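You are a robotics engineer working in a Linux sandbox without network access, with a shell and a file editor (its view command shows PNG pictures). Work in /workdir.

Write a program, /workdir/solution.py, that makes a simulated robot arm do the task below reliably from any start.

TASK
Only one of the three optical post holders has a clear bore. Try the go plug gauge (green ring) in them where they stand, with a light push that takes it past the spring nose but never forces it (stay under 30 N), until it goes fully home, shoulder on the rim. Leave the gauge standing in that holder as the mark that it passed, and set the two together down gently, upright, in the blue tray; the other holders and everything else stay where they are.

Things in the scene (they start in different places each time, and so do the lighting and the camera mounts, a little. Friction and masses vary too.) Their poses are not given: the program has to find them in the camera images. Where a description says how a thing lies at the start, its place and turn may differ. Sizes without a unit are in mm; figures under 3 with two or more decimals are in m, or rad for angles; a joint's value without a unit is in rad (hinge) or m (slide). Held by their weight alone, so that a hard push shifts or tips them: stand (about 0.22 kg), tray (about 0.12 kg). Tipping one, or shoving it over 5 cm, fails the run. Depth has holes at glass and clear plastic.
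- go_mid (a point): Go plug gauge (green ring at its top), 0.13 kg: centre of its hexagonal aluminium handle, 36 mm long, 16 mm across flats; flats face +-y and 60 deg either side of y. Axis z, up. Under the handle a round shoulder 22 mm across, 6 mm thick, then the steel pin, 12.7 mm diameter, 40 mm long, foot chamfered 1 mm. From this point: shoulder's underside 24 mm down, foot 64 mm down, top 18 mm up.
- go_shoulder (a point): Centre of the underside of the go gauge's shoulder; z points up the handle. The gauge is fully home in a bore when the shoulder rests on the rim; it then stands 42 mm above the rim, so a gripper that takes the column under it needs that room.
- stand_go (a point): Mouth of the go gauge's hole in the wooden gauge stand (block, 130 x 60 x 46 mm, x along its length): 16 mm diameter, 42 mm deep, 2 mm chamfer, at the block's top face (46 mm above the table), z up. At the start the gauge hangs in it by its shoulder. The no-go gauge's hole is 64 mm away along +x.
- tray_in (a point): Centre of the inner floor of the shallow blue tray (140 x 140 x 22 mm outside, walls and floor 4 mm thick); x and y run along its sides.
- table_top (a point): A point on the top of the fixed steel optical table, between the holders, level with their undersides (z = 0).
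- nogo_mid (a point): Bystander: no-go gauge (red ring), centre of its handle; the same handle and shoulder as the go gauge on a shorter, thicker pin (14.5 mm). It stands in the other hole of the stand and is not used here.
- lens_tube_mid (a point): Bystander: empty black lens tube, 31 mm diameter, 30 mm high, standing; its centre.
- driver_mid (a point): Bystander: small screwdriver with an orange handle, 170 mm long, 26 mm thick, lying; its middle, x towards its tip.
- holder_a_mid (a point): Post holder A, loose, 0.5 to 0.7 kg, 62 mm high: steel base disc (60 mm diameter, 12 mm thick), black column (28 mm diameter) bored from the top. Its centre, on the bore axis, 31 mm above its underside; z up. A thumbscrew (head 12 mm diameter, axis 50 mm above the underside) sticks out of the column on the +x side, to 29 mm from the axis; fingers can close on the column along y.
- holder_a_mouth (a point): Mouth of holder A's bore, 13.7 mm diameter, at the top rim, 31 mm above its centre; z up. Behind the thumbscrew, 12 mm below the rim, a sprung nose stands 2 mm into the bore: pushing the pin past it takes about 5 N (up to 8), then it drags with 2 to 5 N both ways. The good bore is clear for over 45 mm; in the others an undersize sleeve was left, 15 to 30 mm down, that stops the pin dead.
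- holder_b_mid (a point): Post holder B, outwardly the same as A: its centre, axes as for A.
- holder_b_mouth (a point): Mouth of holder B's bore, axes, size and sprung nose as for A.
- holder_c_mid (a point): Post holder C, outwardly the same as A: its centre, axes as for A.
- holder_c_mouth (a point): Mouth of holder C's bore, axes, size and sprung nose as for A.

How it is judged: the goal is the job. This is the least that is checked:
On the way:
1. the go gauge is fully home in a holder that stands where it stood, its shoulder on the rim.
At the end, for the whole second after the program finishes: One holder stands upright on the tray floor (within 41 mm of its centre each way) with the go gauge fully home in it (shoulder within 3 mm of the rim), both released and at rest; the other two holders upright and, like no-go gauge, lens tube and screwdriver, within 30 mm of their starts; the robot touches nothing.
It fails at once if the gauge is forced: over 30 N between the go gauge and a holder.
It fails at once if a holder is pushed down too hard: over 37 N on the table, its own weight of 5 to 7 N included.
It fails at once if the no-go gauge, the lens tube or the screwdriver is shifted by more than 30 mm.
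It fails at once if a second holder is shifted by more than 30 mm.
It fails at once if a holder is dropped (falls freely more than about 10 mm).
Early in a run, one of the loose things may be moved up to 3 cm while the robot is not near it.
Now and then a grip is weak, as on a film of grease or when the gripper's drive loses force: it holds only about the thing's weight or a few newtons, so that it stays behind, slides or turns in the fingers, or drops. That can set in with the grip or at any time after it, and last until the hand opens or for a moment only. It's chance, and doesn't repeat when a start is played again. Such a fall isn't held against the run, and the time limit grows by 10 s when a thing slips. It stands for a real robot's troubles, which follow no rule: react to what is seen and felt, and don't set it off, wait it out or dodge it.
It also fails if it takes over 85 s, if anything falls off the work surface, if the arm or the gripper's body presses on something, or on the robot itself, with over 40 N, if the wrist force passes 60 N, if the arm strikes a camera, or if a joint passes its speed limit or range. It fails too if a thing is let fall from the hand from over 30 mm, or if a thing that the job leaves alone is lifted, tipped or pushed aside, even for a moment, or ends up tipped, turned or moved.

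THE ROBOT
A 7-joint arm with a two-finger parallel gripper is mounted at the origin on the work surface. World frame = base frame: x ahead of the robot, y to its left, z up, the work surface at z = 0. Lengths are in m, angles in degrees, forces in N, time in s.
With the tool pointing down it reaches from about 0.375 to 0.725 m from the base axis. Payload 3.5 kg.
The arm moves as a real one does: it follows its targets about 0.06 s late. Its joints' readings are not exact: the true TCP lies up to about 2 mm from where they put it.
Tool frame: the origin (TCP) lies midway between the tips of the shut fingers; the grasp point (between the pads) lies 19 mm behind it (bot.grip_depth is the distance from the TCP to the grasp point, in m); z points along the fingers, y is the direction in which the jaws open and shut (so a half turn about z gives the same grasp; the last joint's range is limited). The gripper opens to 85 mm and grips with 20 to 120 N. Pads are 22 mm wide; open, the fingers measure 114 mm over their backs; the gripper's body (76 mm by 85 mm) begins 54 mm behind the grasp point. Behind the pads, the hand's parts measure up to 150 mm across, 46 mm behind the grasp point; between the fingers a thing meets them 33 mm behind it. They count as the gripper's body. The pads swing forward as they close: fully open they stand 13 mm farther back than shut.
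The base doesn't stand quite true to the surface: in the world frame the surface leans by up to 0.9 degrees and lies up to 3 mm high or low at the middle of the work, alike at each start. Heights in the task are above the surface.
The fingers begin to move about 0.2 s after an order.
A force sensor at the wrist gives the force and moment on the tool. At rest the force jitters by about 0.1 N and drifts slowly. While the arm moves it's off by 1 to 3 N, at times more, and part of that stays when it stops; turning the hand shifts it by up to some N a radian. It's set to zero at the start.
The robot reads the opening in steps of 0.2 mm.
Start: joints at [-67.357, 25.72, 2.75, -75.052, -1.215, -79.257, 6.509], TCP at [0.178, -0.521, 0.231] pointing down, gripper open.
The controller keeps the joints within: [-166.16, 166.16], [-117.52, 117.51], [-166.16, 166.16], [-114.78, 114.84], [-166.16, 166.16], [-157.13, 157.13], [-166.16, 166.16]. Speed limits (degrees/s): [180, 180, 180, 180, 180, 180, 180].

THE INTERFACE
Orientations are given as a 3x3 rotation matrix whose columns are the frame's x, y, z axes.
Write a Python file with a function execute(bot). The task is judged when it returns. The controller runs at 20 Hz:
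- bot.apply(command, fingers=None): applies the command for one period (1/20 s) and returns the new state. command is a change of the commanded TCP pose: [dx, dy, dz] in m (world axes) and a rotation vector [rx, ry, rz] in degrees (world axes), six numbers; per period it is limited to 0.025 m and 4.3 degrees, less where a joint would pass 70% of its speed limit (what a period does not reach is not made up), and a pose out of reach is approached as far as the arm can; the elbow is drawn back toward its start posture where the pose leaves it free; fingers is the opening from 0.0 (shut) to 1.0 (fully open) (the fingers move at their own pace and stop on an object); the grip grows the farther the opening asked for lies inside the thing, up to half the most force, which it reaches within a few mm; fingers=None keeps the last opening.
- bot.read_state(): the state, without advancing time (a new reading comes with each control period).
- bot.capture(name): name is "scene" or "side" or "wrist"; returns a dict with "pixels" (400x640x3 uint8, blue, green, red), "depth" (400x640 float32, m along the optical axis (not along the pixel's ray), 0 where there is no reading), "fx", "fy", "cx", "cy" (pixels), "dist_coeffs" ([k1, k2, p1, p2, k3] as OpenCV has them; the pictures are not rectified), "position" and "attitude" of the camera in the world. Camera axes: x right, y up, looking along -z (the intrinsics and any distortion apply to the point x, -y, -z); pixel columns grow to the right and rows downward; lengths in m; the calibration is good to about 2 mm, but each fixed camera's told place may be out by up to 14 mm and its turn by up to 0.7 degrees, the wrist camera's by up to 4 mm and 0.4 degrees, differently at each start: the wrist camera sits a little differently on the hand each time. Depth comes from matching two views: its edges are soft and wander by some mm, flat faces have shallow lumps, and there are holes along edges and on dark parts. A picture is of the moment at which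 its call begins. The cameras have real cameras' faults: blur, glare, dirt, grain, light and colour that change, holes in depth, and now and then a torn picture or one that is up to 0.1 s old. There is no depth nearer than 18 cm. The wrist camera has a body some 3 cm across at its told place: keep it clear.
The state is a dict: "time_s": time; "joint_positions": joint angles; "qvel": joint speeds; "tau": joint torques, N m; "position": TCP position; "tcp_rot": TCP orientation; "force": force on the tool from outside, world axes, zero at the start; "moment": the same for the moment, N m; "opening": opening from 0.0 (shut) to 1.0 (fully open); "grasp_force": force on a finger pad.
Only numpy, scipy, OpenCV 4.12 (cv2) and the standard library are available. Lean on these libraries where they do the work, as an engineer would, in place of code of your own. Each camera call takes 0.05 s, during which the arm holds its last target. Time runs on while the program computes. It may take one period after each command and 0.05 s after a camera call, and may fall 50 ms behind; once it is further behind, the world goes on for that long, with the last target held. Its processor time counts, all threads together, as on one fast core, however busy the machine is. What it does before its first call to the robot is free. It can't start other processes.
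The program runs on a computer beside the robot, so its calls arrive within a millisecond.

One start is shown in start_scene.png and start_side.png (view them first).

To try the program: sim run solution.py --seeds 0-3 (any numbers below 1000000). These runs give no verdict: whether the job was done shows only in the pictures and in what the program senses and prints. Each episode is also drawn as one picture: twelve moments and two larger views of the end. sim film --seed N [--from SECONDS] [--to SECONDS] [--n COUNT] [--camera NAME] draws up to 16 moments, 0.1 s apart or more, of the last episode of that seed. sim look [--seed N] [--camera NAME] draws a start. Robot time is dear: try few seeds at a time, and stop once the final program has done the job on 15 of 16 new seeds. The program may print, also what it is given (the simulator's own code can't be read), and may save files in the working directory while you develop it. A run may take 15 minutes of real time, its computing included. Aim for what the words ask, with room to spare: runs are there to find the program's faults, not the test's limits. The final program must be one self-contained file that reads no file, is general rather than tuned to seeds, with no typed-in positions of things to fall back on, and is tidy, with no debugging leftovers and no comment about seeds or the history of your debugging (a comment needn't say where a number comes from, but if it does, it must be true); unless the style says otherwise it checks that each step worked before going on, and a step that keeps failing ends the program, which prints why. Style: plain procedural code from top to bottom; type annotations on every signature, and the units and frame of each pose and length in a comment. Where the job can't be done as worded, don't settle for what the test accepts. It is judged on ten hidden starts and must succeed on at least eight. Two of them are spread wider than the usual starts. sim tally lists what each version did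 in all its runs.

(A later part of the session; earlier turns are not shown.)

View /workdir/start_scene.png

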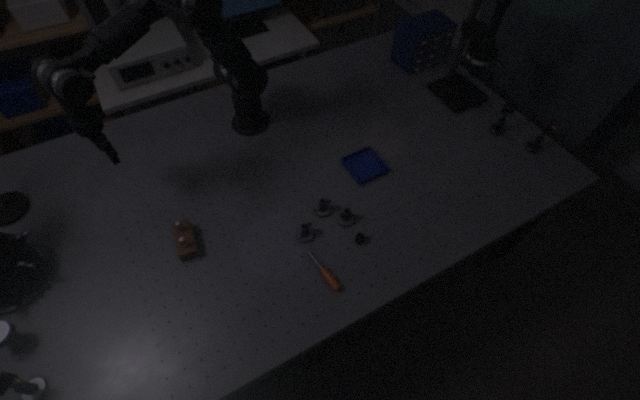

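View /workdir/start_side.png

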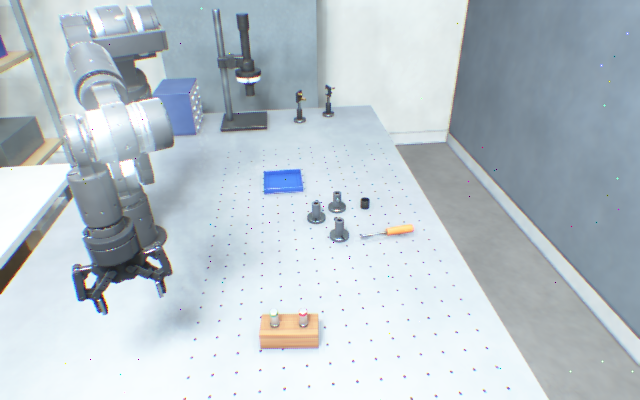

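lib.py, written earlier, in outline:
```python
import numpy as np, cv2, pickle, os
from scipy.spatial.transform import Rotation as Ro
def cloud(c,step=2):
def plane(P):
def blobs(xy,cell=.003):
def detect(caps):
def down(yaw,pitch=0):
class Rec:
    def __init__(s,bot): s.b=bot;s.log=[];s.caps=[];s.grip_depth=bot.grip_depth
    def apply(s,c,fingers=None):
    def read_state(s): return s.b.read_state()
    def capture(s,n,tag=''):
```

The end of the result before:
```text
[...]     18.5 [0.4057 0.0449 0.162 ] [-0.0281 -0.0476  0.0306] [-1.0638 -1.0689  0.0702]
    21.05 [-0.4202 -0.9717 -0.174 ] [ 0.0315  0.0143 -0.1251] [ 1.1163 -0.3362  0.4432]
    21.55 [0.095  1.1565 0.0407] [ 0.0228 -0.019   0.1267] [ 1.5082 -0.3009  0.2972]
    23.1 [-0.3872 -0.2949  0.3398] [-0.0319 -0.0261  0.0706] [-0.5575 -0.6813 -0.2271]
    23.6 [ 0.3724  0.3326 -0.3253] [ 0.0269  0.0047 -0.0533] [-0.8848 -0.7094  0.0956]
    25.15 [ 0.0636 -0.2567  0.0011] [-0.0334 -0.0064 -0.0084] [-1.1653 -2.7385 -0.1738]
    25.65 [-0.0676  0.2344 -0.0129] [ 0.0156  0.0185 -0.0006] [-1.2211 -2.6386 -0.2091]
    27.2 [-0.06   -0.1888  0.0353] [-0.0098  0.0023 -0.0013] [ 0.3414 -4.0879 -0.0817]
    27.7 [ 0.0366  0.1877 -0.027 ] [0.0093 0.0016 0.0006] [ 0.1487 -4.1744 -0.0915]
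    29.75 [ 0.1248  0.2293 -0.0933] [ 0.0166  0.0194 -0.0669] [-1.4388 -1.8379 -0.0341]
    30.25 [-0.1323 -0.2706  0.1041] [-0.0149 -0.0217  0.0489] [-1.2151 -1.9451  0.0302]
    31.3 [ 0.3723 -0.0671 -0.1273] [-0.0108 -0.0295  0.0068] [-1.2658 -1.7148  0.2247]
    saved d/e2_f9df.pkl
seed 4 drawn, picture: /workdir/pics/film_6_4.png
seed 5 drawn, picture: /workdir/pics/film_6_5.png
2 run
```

```bash
cd /workdir; cat > a.py <<'E'
from lib import *
caps,log=pickle.load(open('d/e2_f9df.pkl','rb'))
P=np.array([.178,-.521,.231])
for c,f,s in log:
    P=P+c[:3]
    t=s['time_s']
    if 1.3<t<3.1 or 13.6<t<15.1 or 16.3<t<18.6: print(round(t,2),c[:3]*1e3,(s['position']-P)*1e3,np.round(s['joint_positions'],2))
for f in ('2beb','f9df'):
  caps,log=pickle.load(open(f'd/e2_{f}.pkl','rb'))
  for t,c,s in caps:
    R=s['tcp_rot'];P,C=cloud(c);k=plane(P)
    print(t,R.T@(c['position']-s['position'])*1e3,Ro.from_matrix(R.T@c['attitude']).as_rotvec(degrees=True),np.degrees(k[:2]),(k@[.55,0,1])*1e3,(k@[*s['position'][:2],1])*1e3)
rows=[]
for f in ('2beb','f9df'):
  caps,log=pickle.load(open(f'd/e2_{f}.pkl','rb'))
  rows.append(np.hstack([caps[i][1]['pixels'] for i in (0,1,2)]));rows.append(np.hstack([caps[i][1]['pixels'] for i in (7,8,13)]))
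cv2.imwrite('m.png',np.vstack(rows))
E
python3 a.py
```

View /workdir/m.png

```text
1.35 [3.8594 5.3952 3.8936] [-4.3183 -2.544  -3.3827] [-41.58  -2.28  12.42 -83.37  -1.31 -84.84   7.62]
1.4 [2.8598 3.9979 2.8852] [-3.343  -1.5672 -2.4051] [-40.88  -2.46  12.62 -83.04  -1.46 -85.06   7.79]
1.45 [1.777  2.4841 1.7927] [-2.3027 -0.4961 -1.4052] [-40.29  -2.56  12.69 -82.77  -1.58 -85.21   7.91]
1.5 [0.6108 0.8539 0.6163] [-0.9531  0.9326 -0.3554] [-39.84  -2.58  12.68 -82.58  -1.68 -85.31   7.99]
1.55 [0. 0. 0.] [0.0842 2.1674 0.3973] [-39.49  -2.58  12.56 -82.48  -1.72 -85.34   8.04]
1.6 [0. 0. 0.] [-0.1596  1.9756  0.8877] [-39.22  -2.58  12.29 -82.42  -1.78 -85.34   8.06]
1.65 [0. 0. 0.] [-0.4862  1.5812  1.1361] [-38.96  -2.55  11.99 -82.37  -1.82 -85.34   8.08]
1.7 [0. 0. 0.] [-0.7127  1.1934  1.0803] [-38.72  -2.5   11.71 -82.32  -1.84 -85.34   8.09]
1.75 [0. 0. 0.] [-0.9324  0.7596  0.9392] [-38.5   -2.43  11.44 -82.27  -1.87 -85.34   8.1 ]
1.8 [0. 0. 0.] [-1.1827  0.2604  0.7916] [-38.3   -2.36  11.18 -82.23  -1.89 -85.34   8.11]
1.85 [0. 0. 0.] [-1.4851 -0.3012  0.6572] [-38.11  -2.3   10.93 -82.18  -1.91 -85.34   8.12]
1.9 [0. 0. 0.] [-1.87   -0.8426  0.5262] [-37.87  -2.24  10.62 -82.14  -1.93 -85.34   8.13]
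1.95 [0. 0. 0.] [-2.247  -1.2627  0.452 ] [-37.59  -2.18  10.29 -82.1   -1.95 -85.34   8.14]
2.0 [0. 0. 0.] [-2.458  -1.5295  0.4148] [-37.33  -2.13  10.   -82.06  -1.99 -85.34   8.15]
2.05 [0. 0. 0.] [-1.9775 -1.0125  0.3553] [-37.05  -2.09   9.82 -82.02  -1.99 -85.34   8.16]
2.1 [0. 0. 0.] [-1.5971 -0.6106  0.3167] [-36.79  -2.04   9.63 -81.98  -2.   -85.34   8.17]
2.15 [0. 0. 0.] [-1.3294 -0.3318  0.2968] [-36.53  -2.     9.44 -81.94  -2.02 -85.34   8.18]
2.2 [0. 0. 0.] [-1.1182 -0.1136  0.278 ] [-36.29  -1.96   9.24 -81.9   -2.04 -85.34   8.19]
2.25 [0. 0. 0.] [-0.9548  0.0611  0.2736] [-36.05  -1.92   9.05 -81.87  -2.06 -85.34   8.2 ]
2.3 [0. 0. 0.] [-0.8268  0.1881  0.2626] [-35.82  -1.88   8.85 -81.83  -2.07 -85.34   8.21]
2.35 [0. 0. 0.] [-0.7371  0.2812  0.2612] [-35.6   -1.85   8.66 -81.8   -2.09 -85.34   8.21]
2.4 [0. 0. 0.] [-0.6687  0.3471  0.263 ] [-35.39  -1.81   8.46 -81.76  -2.1  -85.34   8.22]
2.45 [0. 0. 0.] [-0.6145  0.3986  0.2586] [-35.18  -1.78   8.27 -81.73  -2.11 -85.34   8.23]
2.5 [0. 0. 0.] [-0.5804  0.4258  0.2606] [-34.98  -1.74   8.08 -81.7   -2.13 -85.34   8.23]
2.55 [0. 0. 0.] [-0.5494  0.4534  0.2607] [-34.78  -1.71   7.9  -81.67  -2.14 -85.34   8.24]
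2.6 [0. 0. 0.] [-0.5331  0.4626  0.257 ] [-34.58  -1.68   7.71 -81.63  -2.15 -85.34   8.25]
2.65 [0. 0. 0.] [-0.5213  0.4691  0.2587] [-34.39  -1.65   7.53 -81.6   -2.16 -85.34   8.25]
2.7 [0. 0. 0.] [-0.5059  0.4773  0.2608] [-34.21  -1.62   7.35 -81.57  -2.17 -85.34   8.26]
2.75 [0. 0. 0.] [-0.5026  0.4771  0.2587] [-34.02  -1.59   7.18 -81.54  -2.18 -85.34   8.26]
2.8 [0. 0. 0.] [-0.4934  0.4798  0.2631] [-33.84  -1.56   7.01 -81.51  -2.19 -85.34   8.27]
2.85 [0. 0. 0.] [-0.4859  0.4802  0.2666] [-33.67  -1.53   6.84 -81.49  -2.2  -85.34   8.27]
2.9 [0. 0. 0.] [-0.4842  0.4805  0.2606] [-33.5   -1.5    6.67 -81.46  -2.21 -85.34   8.28]
2.95 [0. 0. 0.] [-0.4801  0.4782  0.2647] [-33.33  -1.47   6.51 -81.43  -2.22 -85.34   8.28]
3.0 [0. 0. 0.] [-0.4749  0.4753  0.2668] [-33.16  -1.45   6.35 -81.4   -2.23 -85.34   8.29]
13.65 [ 3.3379 -2.7942  0.0014] [-2.3564  5.2764  0.157 ] [-40.25  33.49  15.34 -75.95  -8.81 -71.76 -62.16]
13.7 [ 3.1924 -2.6724  0.0014] [-2.387   4.9507  0.1317] [-40.66  34.    16.02 -75.13  -9.29 -72.18 -65.66]
13.75 [ 2.9984 -2.51    0.0013] [-2.4564  4.478   0.1074] [-41.04  34.49  16.64 -74.33  -9.75 -72.59 -68.88]
13.8 [ 2.756  -2.307   0.0012] [-2.5684  3.8375  0.0866] [-41.4   34.97  17.21 -73.57 -10.18 -72.99 -71.88]
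13.85 [ 2.465  -2.0635  0.0011] [-2.7711  2.9899  0.055 ] [-41.72  35.41  17.69 -72.85 -10.56 -73.35 -74.63]
13.9 [ 2.1256 -1.7793  0.0009] [-3.3131  1.8272  0.0436] [-41.91  35.81  17.97 -72.19 -10.89 -73.69 -77.16]
13.95 [ 1.7376 -1.4546  0.0008] [-3.7354  0.6825  0.0404] [-42.07  36.17  18.19 -71.61 -11.17 -73.98 -79.27]
14.0 [ 1.3012 -1.0892  0.0006] [-3.3106  0.3458  0.0135] [-42.16  36.46  18.4  -71.12 -11.35 -74.22 -81.13]
14.05 [ 0.8163 -0.6833  0.0004] [-2.7397  0.1357 -0.0184] [-42.17  36.69  18.49 -70.74 -11.44 -74.39 -82.49]
14.1 [ 0.2829 -0.2368  0.0001] [-2.2183 -0.3194 -0.0345] [-42.17  36.84  18.5  -70.48 -11.46 -74.5  -83.35]
14.15 [0. 0. 0.] [-1.7076 -0.6956  0.0579] [-42.11  36.92  18.44 -70.33 -11.46 -74.54 -83.78]
14.2 [0. 0. 0.] [-1.413  -0.6912  0.2029] [-41.98  36.95  18.28 -70.24 -11.39 -74.55 -83.96]
14.25 [0. 0. 0.] [-1.2145 -0.4875  0.2829] [-41.84  36.97  18.07 -70.17 -11.25 -74.55 -84.08]
14.3 [0. 0. 0.] [-1.092  -0.3105  0.3261] [-41.7   36.99  17.85 -70.11 -11.1  -74.55 -84.18]
14.35 [0. 0. 0.] [-0.999  -0.1618  0.341 ] [-41.56  37.02  17.63 -70.04 -10.96 -74.55 -84.28]
14.4 [0. 0. 0.] [-0.9287 -0.0383  0.3485] [-41.41  37.04  17.41 -69.98 -10.82 -74.55 -84.37]
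14.45 [ 0.0859  0.0754 -0.0103] [-0.9415  0.0142  0.3498] [-41.27  37.07  17.19 -69.91 -10.69 -74.55 -84.46]
14.5 [ 0.1889  0.1659 -0.0226] [-1.0104  0.0201  0.3533] [-41.13  37.1   16.98 -69.85 -10.55 -74.55 -84.55]
14.55 [ 0.1889  0.1659 -0.0226] [-1.0192  0.0999  0.3504] [-40.99  37.13  16.78 -69.79 -10.41 -74.55 -84.63]
14.6 [ 0.0859  0.0754 -0.0103] [-0.9015  0.3059  0.3242] [-40.85  37.16  16.58 -69.73 -10.28 -74.55 -84.72]
14.65 [0. 0. 0.] [-0.6364  0.6363  0.299 ] [-40.71  37.19  16.41 -69.67 -10.15 -74.55 -84.8 ]
14.7 [0. 0. 0.] [-0.2669  1.0678  0.2802] [-40.59  37.22  16.25 -69.61 -10.03 -74.55 -84.88]
14.75 [0. 0. 0.] [0.2242 1.6352 0.2544] [-40.46  37.24  16.13 -69.55  -9.91 -74.55 -84.96]
14.8 [0. 0. 0.] [0.5891 2.1062 0.2338] [-40.31  37.27  15.95 -69.5   -9.79 -74.55 -85.04]
14.85 [0. 0. 0.] [0.7357 2.2639 0.2455] [-40.14  37.29  15.72 -69.45  -9.68 -74.53 -85.12]
14.9 [0. 0. 0.] [0.8031 2.3079 0.2536] [-40.    37.32  15.5  -69.39  -9.57 -74.52 -85.2 ]
15.0 [-0.1557  0.2073  0.0002] [0.9089 2.0667 0.2469] [-39.83  37.34  15.22 -69.34  -9.42 -74.49 -85.25]
15.05 [-0.4546  0.6053  0.0006] [0.9779 1.2725 0.1942] [-39.71  37.34  14.97 -69.34  -9.28 -74.45 -84.99]
16.35 [-1.6689  2.2221  0.0024] [ 1.923  -2.7387 -0.7157] [-24.02  29.95  -5.56 -83.04   2.99 -67.23  -9.42]
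16.4 [-1.4634  1.9484  0.0021] [ 1.7661 -2.4494 -0.6963] [-23.55  29.74  -6.03 -83.45   3.22 -67.06  -7.04]
16.45 [-1.2392  1.65    0.0018] [ 1.6007 -2.1191 -0.6763] [-23.16  29.55  -6.43 -83.81   3.41 -66.92  -4.94]
16.5 [-0.9964  1.3266  0.0014] [ 1.4382 -1.7251 -0.659 ] [-22.83  29.39  -6.73 -84.12   3.56 -66.79  -3.21]
16.55 [-0.7348  0.9784  0.001 ] [ 1.2943 -1.2563 -0.6422] [-22.57  29.25  -6.95 -84.37   3.66 -66.7   -1.76]
16.6 [-0.4546  0.6053  0.0006] [ 1.1873 -0.6778 -0.6336] [-22.39  29.13  -7.07 -84.56   3.71 -66.62  -0.68]
16.65 [-0.1557  0.2073  0.0002] [ 1.0474  0.0445 -0.6236] [-22.3   29.04  -7.09 -84.71   3.72 -66.57  -0.04]
16.7 [0. 0. 0.] [ 0.8195  0.7178 -0.5147] [-22.24  28.97  -7.09 -84.81   3.72 -66.54   0.25]
16.75 [0. 0. 0.] [ 0.7448  1.1925 -0.3338] [-22.25  28.89  -7.04 -84.88   3.71 -66.53   0.35]
16.8 [0. 0. 0.] [ 0.6592  1.321  -0.1915] [-22.32  28.83  -6.91 -84.94   3.62 -66.52   0.41]
16.85 [0. 0. 0.] [ 0.5069  1.2624 -0.0718] [-22.42  28.77  -6.77 -84.99   3.54 -66.51   0.45]
16.9 [0. 0. 0.] [0.3187 1.1047 0.0239] [-22.53  28.71  -6.63 -85.04   3.45 -66.5    0.49]
16.95 [0. 0. 0.] [0.0946 0.8597 0.1032] [-22.66  28.66  -6.49 -85.08   3.37 -66.5    0.54]
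17.0 [0.1125 0.223  0.0248] [-0.2946  0.2962  0.1416] [-22.8   28.61  -6.35 -85.13   3.29 -66.49   0.58]
17.05 [0.2474 0.4905 0.0545] [-0.8958 -0.619   0.1491] [-22.95  28.56  -6.21 -85.18   3.22 -66.47   0.61]
17.1 [0.2474 0.4905 0.0545] [-1.5608 -1.5641  0.1905] [-23.09  28.49  -6.09 -85.25   3.13 -66.45   0.65]
17.15 [0.1125 0.223  0.0248] [-1.3108 -1.1016  0.2522] [-23.11  28.43  -5.94 -85.31   3.07 -66.42   0.68]
17.2 [0. 0. 0.] [-0.9157 -0.4555  0.289 ] [-23.12  28.39  -5.81 -85.35   3.01 -66.41   0.72]
17.25 [0. 0. 0.] [-0.6894 -0.0931  0.3021] [-23.16  28.35  -5.69 -85.38   2.95 -66.4    0.76]
17.3 [0. 0. 0.] [-0.6107  0.0465  0.3024] [-23.21  28.32  -5.58 -85.41   2.88 -66.39   0.8 ]
17.35 [0. 0. 0.] [-0.6031  0.0857  0.2964] [-23.28  28.3   -5.47 -85.44   2.82 -66.39   0.84]
17.4 [0. 0. 0.] [-0.6505  0.0296  0.2973] [-23.36  28.27  -5.37 -85.47   2.76 -66.38   0.88]
17.45 [0. 0. 0.] [-0.6183  0.0946  0.2997] [-23.41  28.24  -5.27 -85.49   2.71 -66.38   0.92]
17.55 [ 1.0535 -0.1679 -0.0028] [-1.4871  0.4278  0.2631] [-23.48  28.22  -5.13 -85.51   2.64 -66.38   0.99]
17.6 [ 2.9497 -0.47   -0.008 ] [-4.0315  1.1847  0.4753] [-23.53  28.25  -5.   -85.42   2.57 -66.51   1.09]
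17.65 [ 4.53   -0.7218 -0.0123] [-6.3087  1.7741  1.0881] [-23.6   28.48  -4.78 -84.93   2.47 -66.85   1.28]
17.7 [ 5.7941 -0.9232 -0.0157] [-7.0126  1.7813  1.3796] [-23.67  28.94  -4.48 -84.11   2.35 -67.1    1.53]
17.75 [ 6.7423 -1.0743 -0.0182] [-7.6869  1.926   1.385 ] [-23.75  29.57  -4.12 -83.08   2.2  -67.48   1.85]
17.8 [ 7.3744 -1.175  -0.0199] [-8.2803  2.0703  1.3218] [-23.83  30.29  -3.73 -81.88   2.03 -67.94   2.2 ]
17.85 [ 7.6904 -1.2254 -0.0208] [-8.5931  2.1521  1.2671] [-23.91  31.09  -3.31 -80.56   1.84 -68.46   2.59]
17.9 [ 7.6904 -1.2254 -0.0208] [-8.5411  2.1458  1.2178] [-23.99  31.93  -2.87 -79.15   1.63 -69.     2.99]
17.95 [ 7.3744 -1.175  -0.0199] [-7.9049  1.9515  1.1587] [-24.07  32.77  -2.43 -77.72   1.41 -69.5    3.38]
18.0 [ 6.7423 -1.0743 -0.0182] [-6.315   1.3973  1.0976] [-24.15  33.59  -2.   -76.33   1.19 -69.87   3.76]
18.05 [ 5.7941 -0.9232 -0.0157] [-5.4419  1.3256  1.0543] [-24.22  34.34  -1.6  -75.04   0.97 -70.4    4.11]
18.1 [ 4.53   -0.7218 -0.0123] [-4.3041  1.1869  0.9723] [-24.29  34.99  -1.24 -73.93   0.77 -70.87   4.41]
18.15 [ 2.9497 -0.47   -0.008 ] [-2.8811  1.0135  0.8924] [-24.36  35.49  -0.94 -73.06   0.6  -71.24   4.64]
18.2 [ 1.0535 -0.1679 -0.0028] [-1.2462  0.8007  0.781 ] [-24.42  35.82  -0.72 -72.5    0.46 -71.5    4.81]
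18.25 [0. 0. 0.] [-0.2384  0.6528  0.6843] [-24.47  35.95  -0.58 -72.27   0.37 -71.64   4.9 ]
18.3 [0. 0. 0.] [-0.2153  0.5364  0.6913] [-24.53  35.97  -0.49 -72.23   0.31 -71.69   4.95]
18.35 [0. 0. 0.] [-0.3323  0.3646  0.6341] [-24.59  35.97  -0.41 -72.23   0.25 -71.72   4.99]
18.4 [0. 0. 0.] [-0.2986  0.298   0.593 ] [-24.65  35.97  -0.33 -72.23   0.2  -71.73   5.02]
18.45 [0. 0. 0.] [-0.2214  0.277   0.5323] [-24.7   35.97  -0.25 -72.23   0.15 -71.74   5.06]
18.5 [0. 0. 0.] [-0.1481  0.2454  0.4607] [-24.74  35.97  -0.16 -72.23   0.09 -71.74   5.09]
survey [  68.0549  -25.2674 -142.224 ] [118.8484 118.8512  16.553 ] [ 0.6952 -0.5918] -3.421089206510065 -2.996395276805618
survey [  68.0549  -25.2712 -142.2258] [118.8491 118.8505  16.5527] [ 0.698  -0.5962] -3.3082398241324094 -4.532254045844437
survey [  68.0549  -25.2666 -142.2262] [118.8483 118.8515  16.5527] [ 0.729  -0.5955] -3.0719208825346715 -8.073624514191179
g [  68.053   -25.2681 -142.2279] [118.8485 118.8506  16.5534] [ 0.955  -0.8193] -4.0786572986289285 1.2546049150870524
g [  68.0534  -25.2694 -142.2271] [118.849  118.8507  16.5529] [ 0.7881 -0.6602] -3.193721500572827 0.5076206878028653
g [  68.0555  -25.2683 -142.227 ] [118.8487 118.8512  16.5525] [ 0.5433 -0.7441] -3.7682986356701837 1.1327569056822813
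g [  68.0518  -25.2691 -142.2226] [118.8484 118.8506  16.5533] [ 0.4801 -0.9784] -5.195375497219696 2.4589235744220463
g [  68.0548  -25.2708 -142.2278] [118.8489 118.8511  16.5527] [ 0.6461 -0.6684] -3.188028740679064 0.7466524823956776
gaxis [  68.0544  -25.2716 -142.2231] [118.8491 118.8504  16.5529] [ 0.6537 -0.6975] -3.173755063141109 1.8850300667139896
h [  68.0555  -25.2691 -142.2231] [118.8485 118.8509  16.5525] [ 1.0371 -0.5989] -2.524880672975396 -4.298621770380951
h [  68.056   -25.2683 -142.2253] [118.8484 118.8513  16.5529] [ 0.8217 -0.5278] -2.8491855698592734 -4.519884428084282
h [  68.0544  -25.2726 -142.2243] [118.8489 118.8505  16.5533] [ 0.6161 -0.7119] -3.4369297431089296 -3.507367588480177
h [  68.0542  -25.2691 -142.226 ] [118.8484 118.851   16.5528] [ 0.6664 -0.9539] -3.6770889105202245 -2.356839439347589
h [  68.0549  -25.2701 -142.2256] [118.8487 118.8509  16.5529] [ 0.6849 -0.5864] -3.1237185636046396 -4.0761292015261885
haxis [  68.0538  -25.271  -142.2258] [118.8488 118.8505  16.5532] [ 0.7034 -0.6078] -2.9202078704370558 -3.2441192870415305
survey [  68.0461  -25.2639 -142.2286] [118.8484 118.851   16.5533] [ 0.794  -0.6827] -0.7123202912615294 -0.19614301794036898
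survey [  68.0469  -25.2631 -142.2299] [118.8484 118.851   16.5523] [ 0.8217 -0.6099] -0.28922010052056557 -1.729528010578329
survey [  68.0479  -25.2625 -142.2287] [118.8485 118.8508  16.5526] [ 0.8314 -0.5317] -0.2425249577389238 -5.279782069385486
g [  68.0466  -25.2653 -142.2277] [118.8487 118.8508  16.5531] [ 0.7966 -0.8511] -1.8940487105038786 1.2005737538776806
g [  68.0482  -25.2635 -142.227 ] [118.8482 118.8511  16.5531] [ 0.7661 -0.8033] -1.939677146387795 0.4110117595654723
g [  68.0473  -25.2625 -142.2293] [118.8484 118.8509  16.5527] [ 0.6887 -0.8181] -2.421133632516163 0.9926988182080866
g [  68.047   -25.2656 -142.2289] [118.8485 118.851   16.5532] [ 0.6391 -0.8958] -3.001854756516947 2.275611774577491
g [  68.0465  -25.2676 -142.2259] [118.8489 118.8504  16.5536] [ 0.7207 -0.7969] -2.049619028951375 0.6298233889014647
gaxis [  68.0479  -25.2627 -142.2294] [118.8484 118.8512  16.5529] [ 0.7225 -0.8141] -2.098697964335969 1.7422527419467937
h [  68.0465  -25.2663 -142.2291] [118.8486 118.851   16.5533] [ 0.8931 -0.7367] -0.9404703111821795 -1.4387859057522439
h [  68.0465  -25.2639 -142.23  ] [118.8483 118.8512  16.5534] [ 0.8396 -0.7258] -1.1496534136648666 -1.8234133679401188
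h [  68.0467  -25.2636 -142.2279] [118.8484 118.8509  16.553 ] [ 0.7697 -0.7702] -1.5495174029255074 -0.9155940240355154
h [  68.0481  -25.2652 -142.2266] [118.8488 118.8508  16.5533] [ 0.7534 -0.8477] -1.7924519801386756 0.3351039566789685
h [  68.0458  -25.2696 -142.2287] [118.8491 118.8502  16.5535] [ 0.7928 -0.7377] -1.2763730025568947 -1.4135622868352788
haxis [  68.0496  -25.2652 -142.2316] [118.8487 118.8514  16.5526] [ 0.7896 -0.7567] -1.2584793298067756 -0.521369489358334
```

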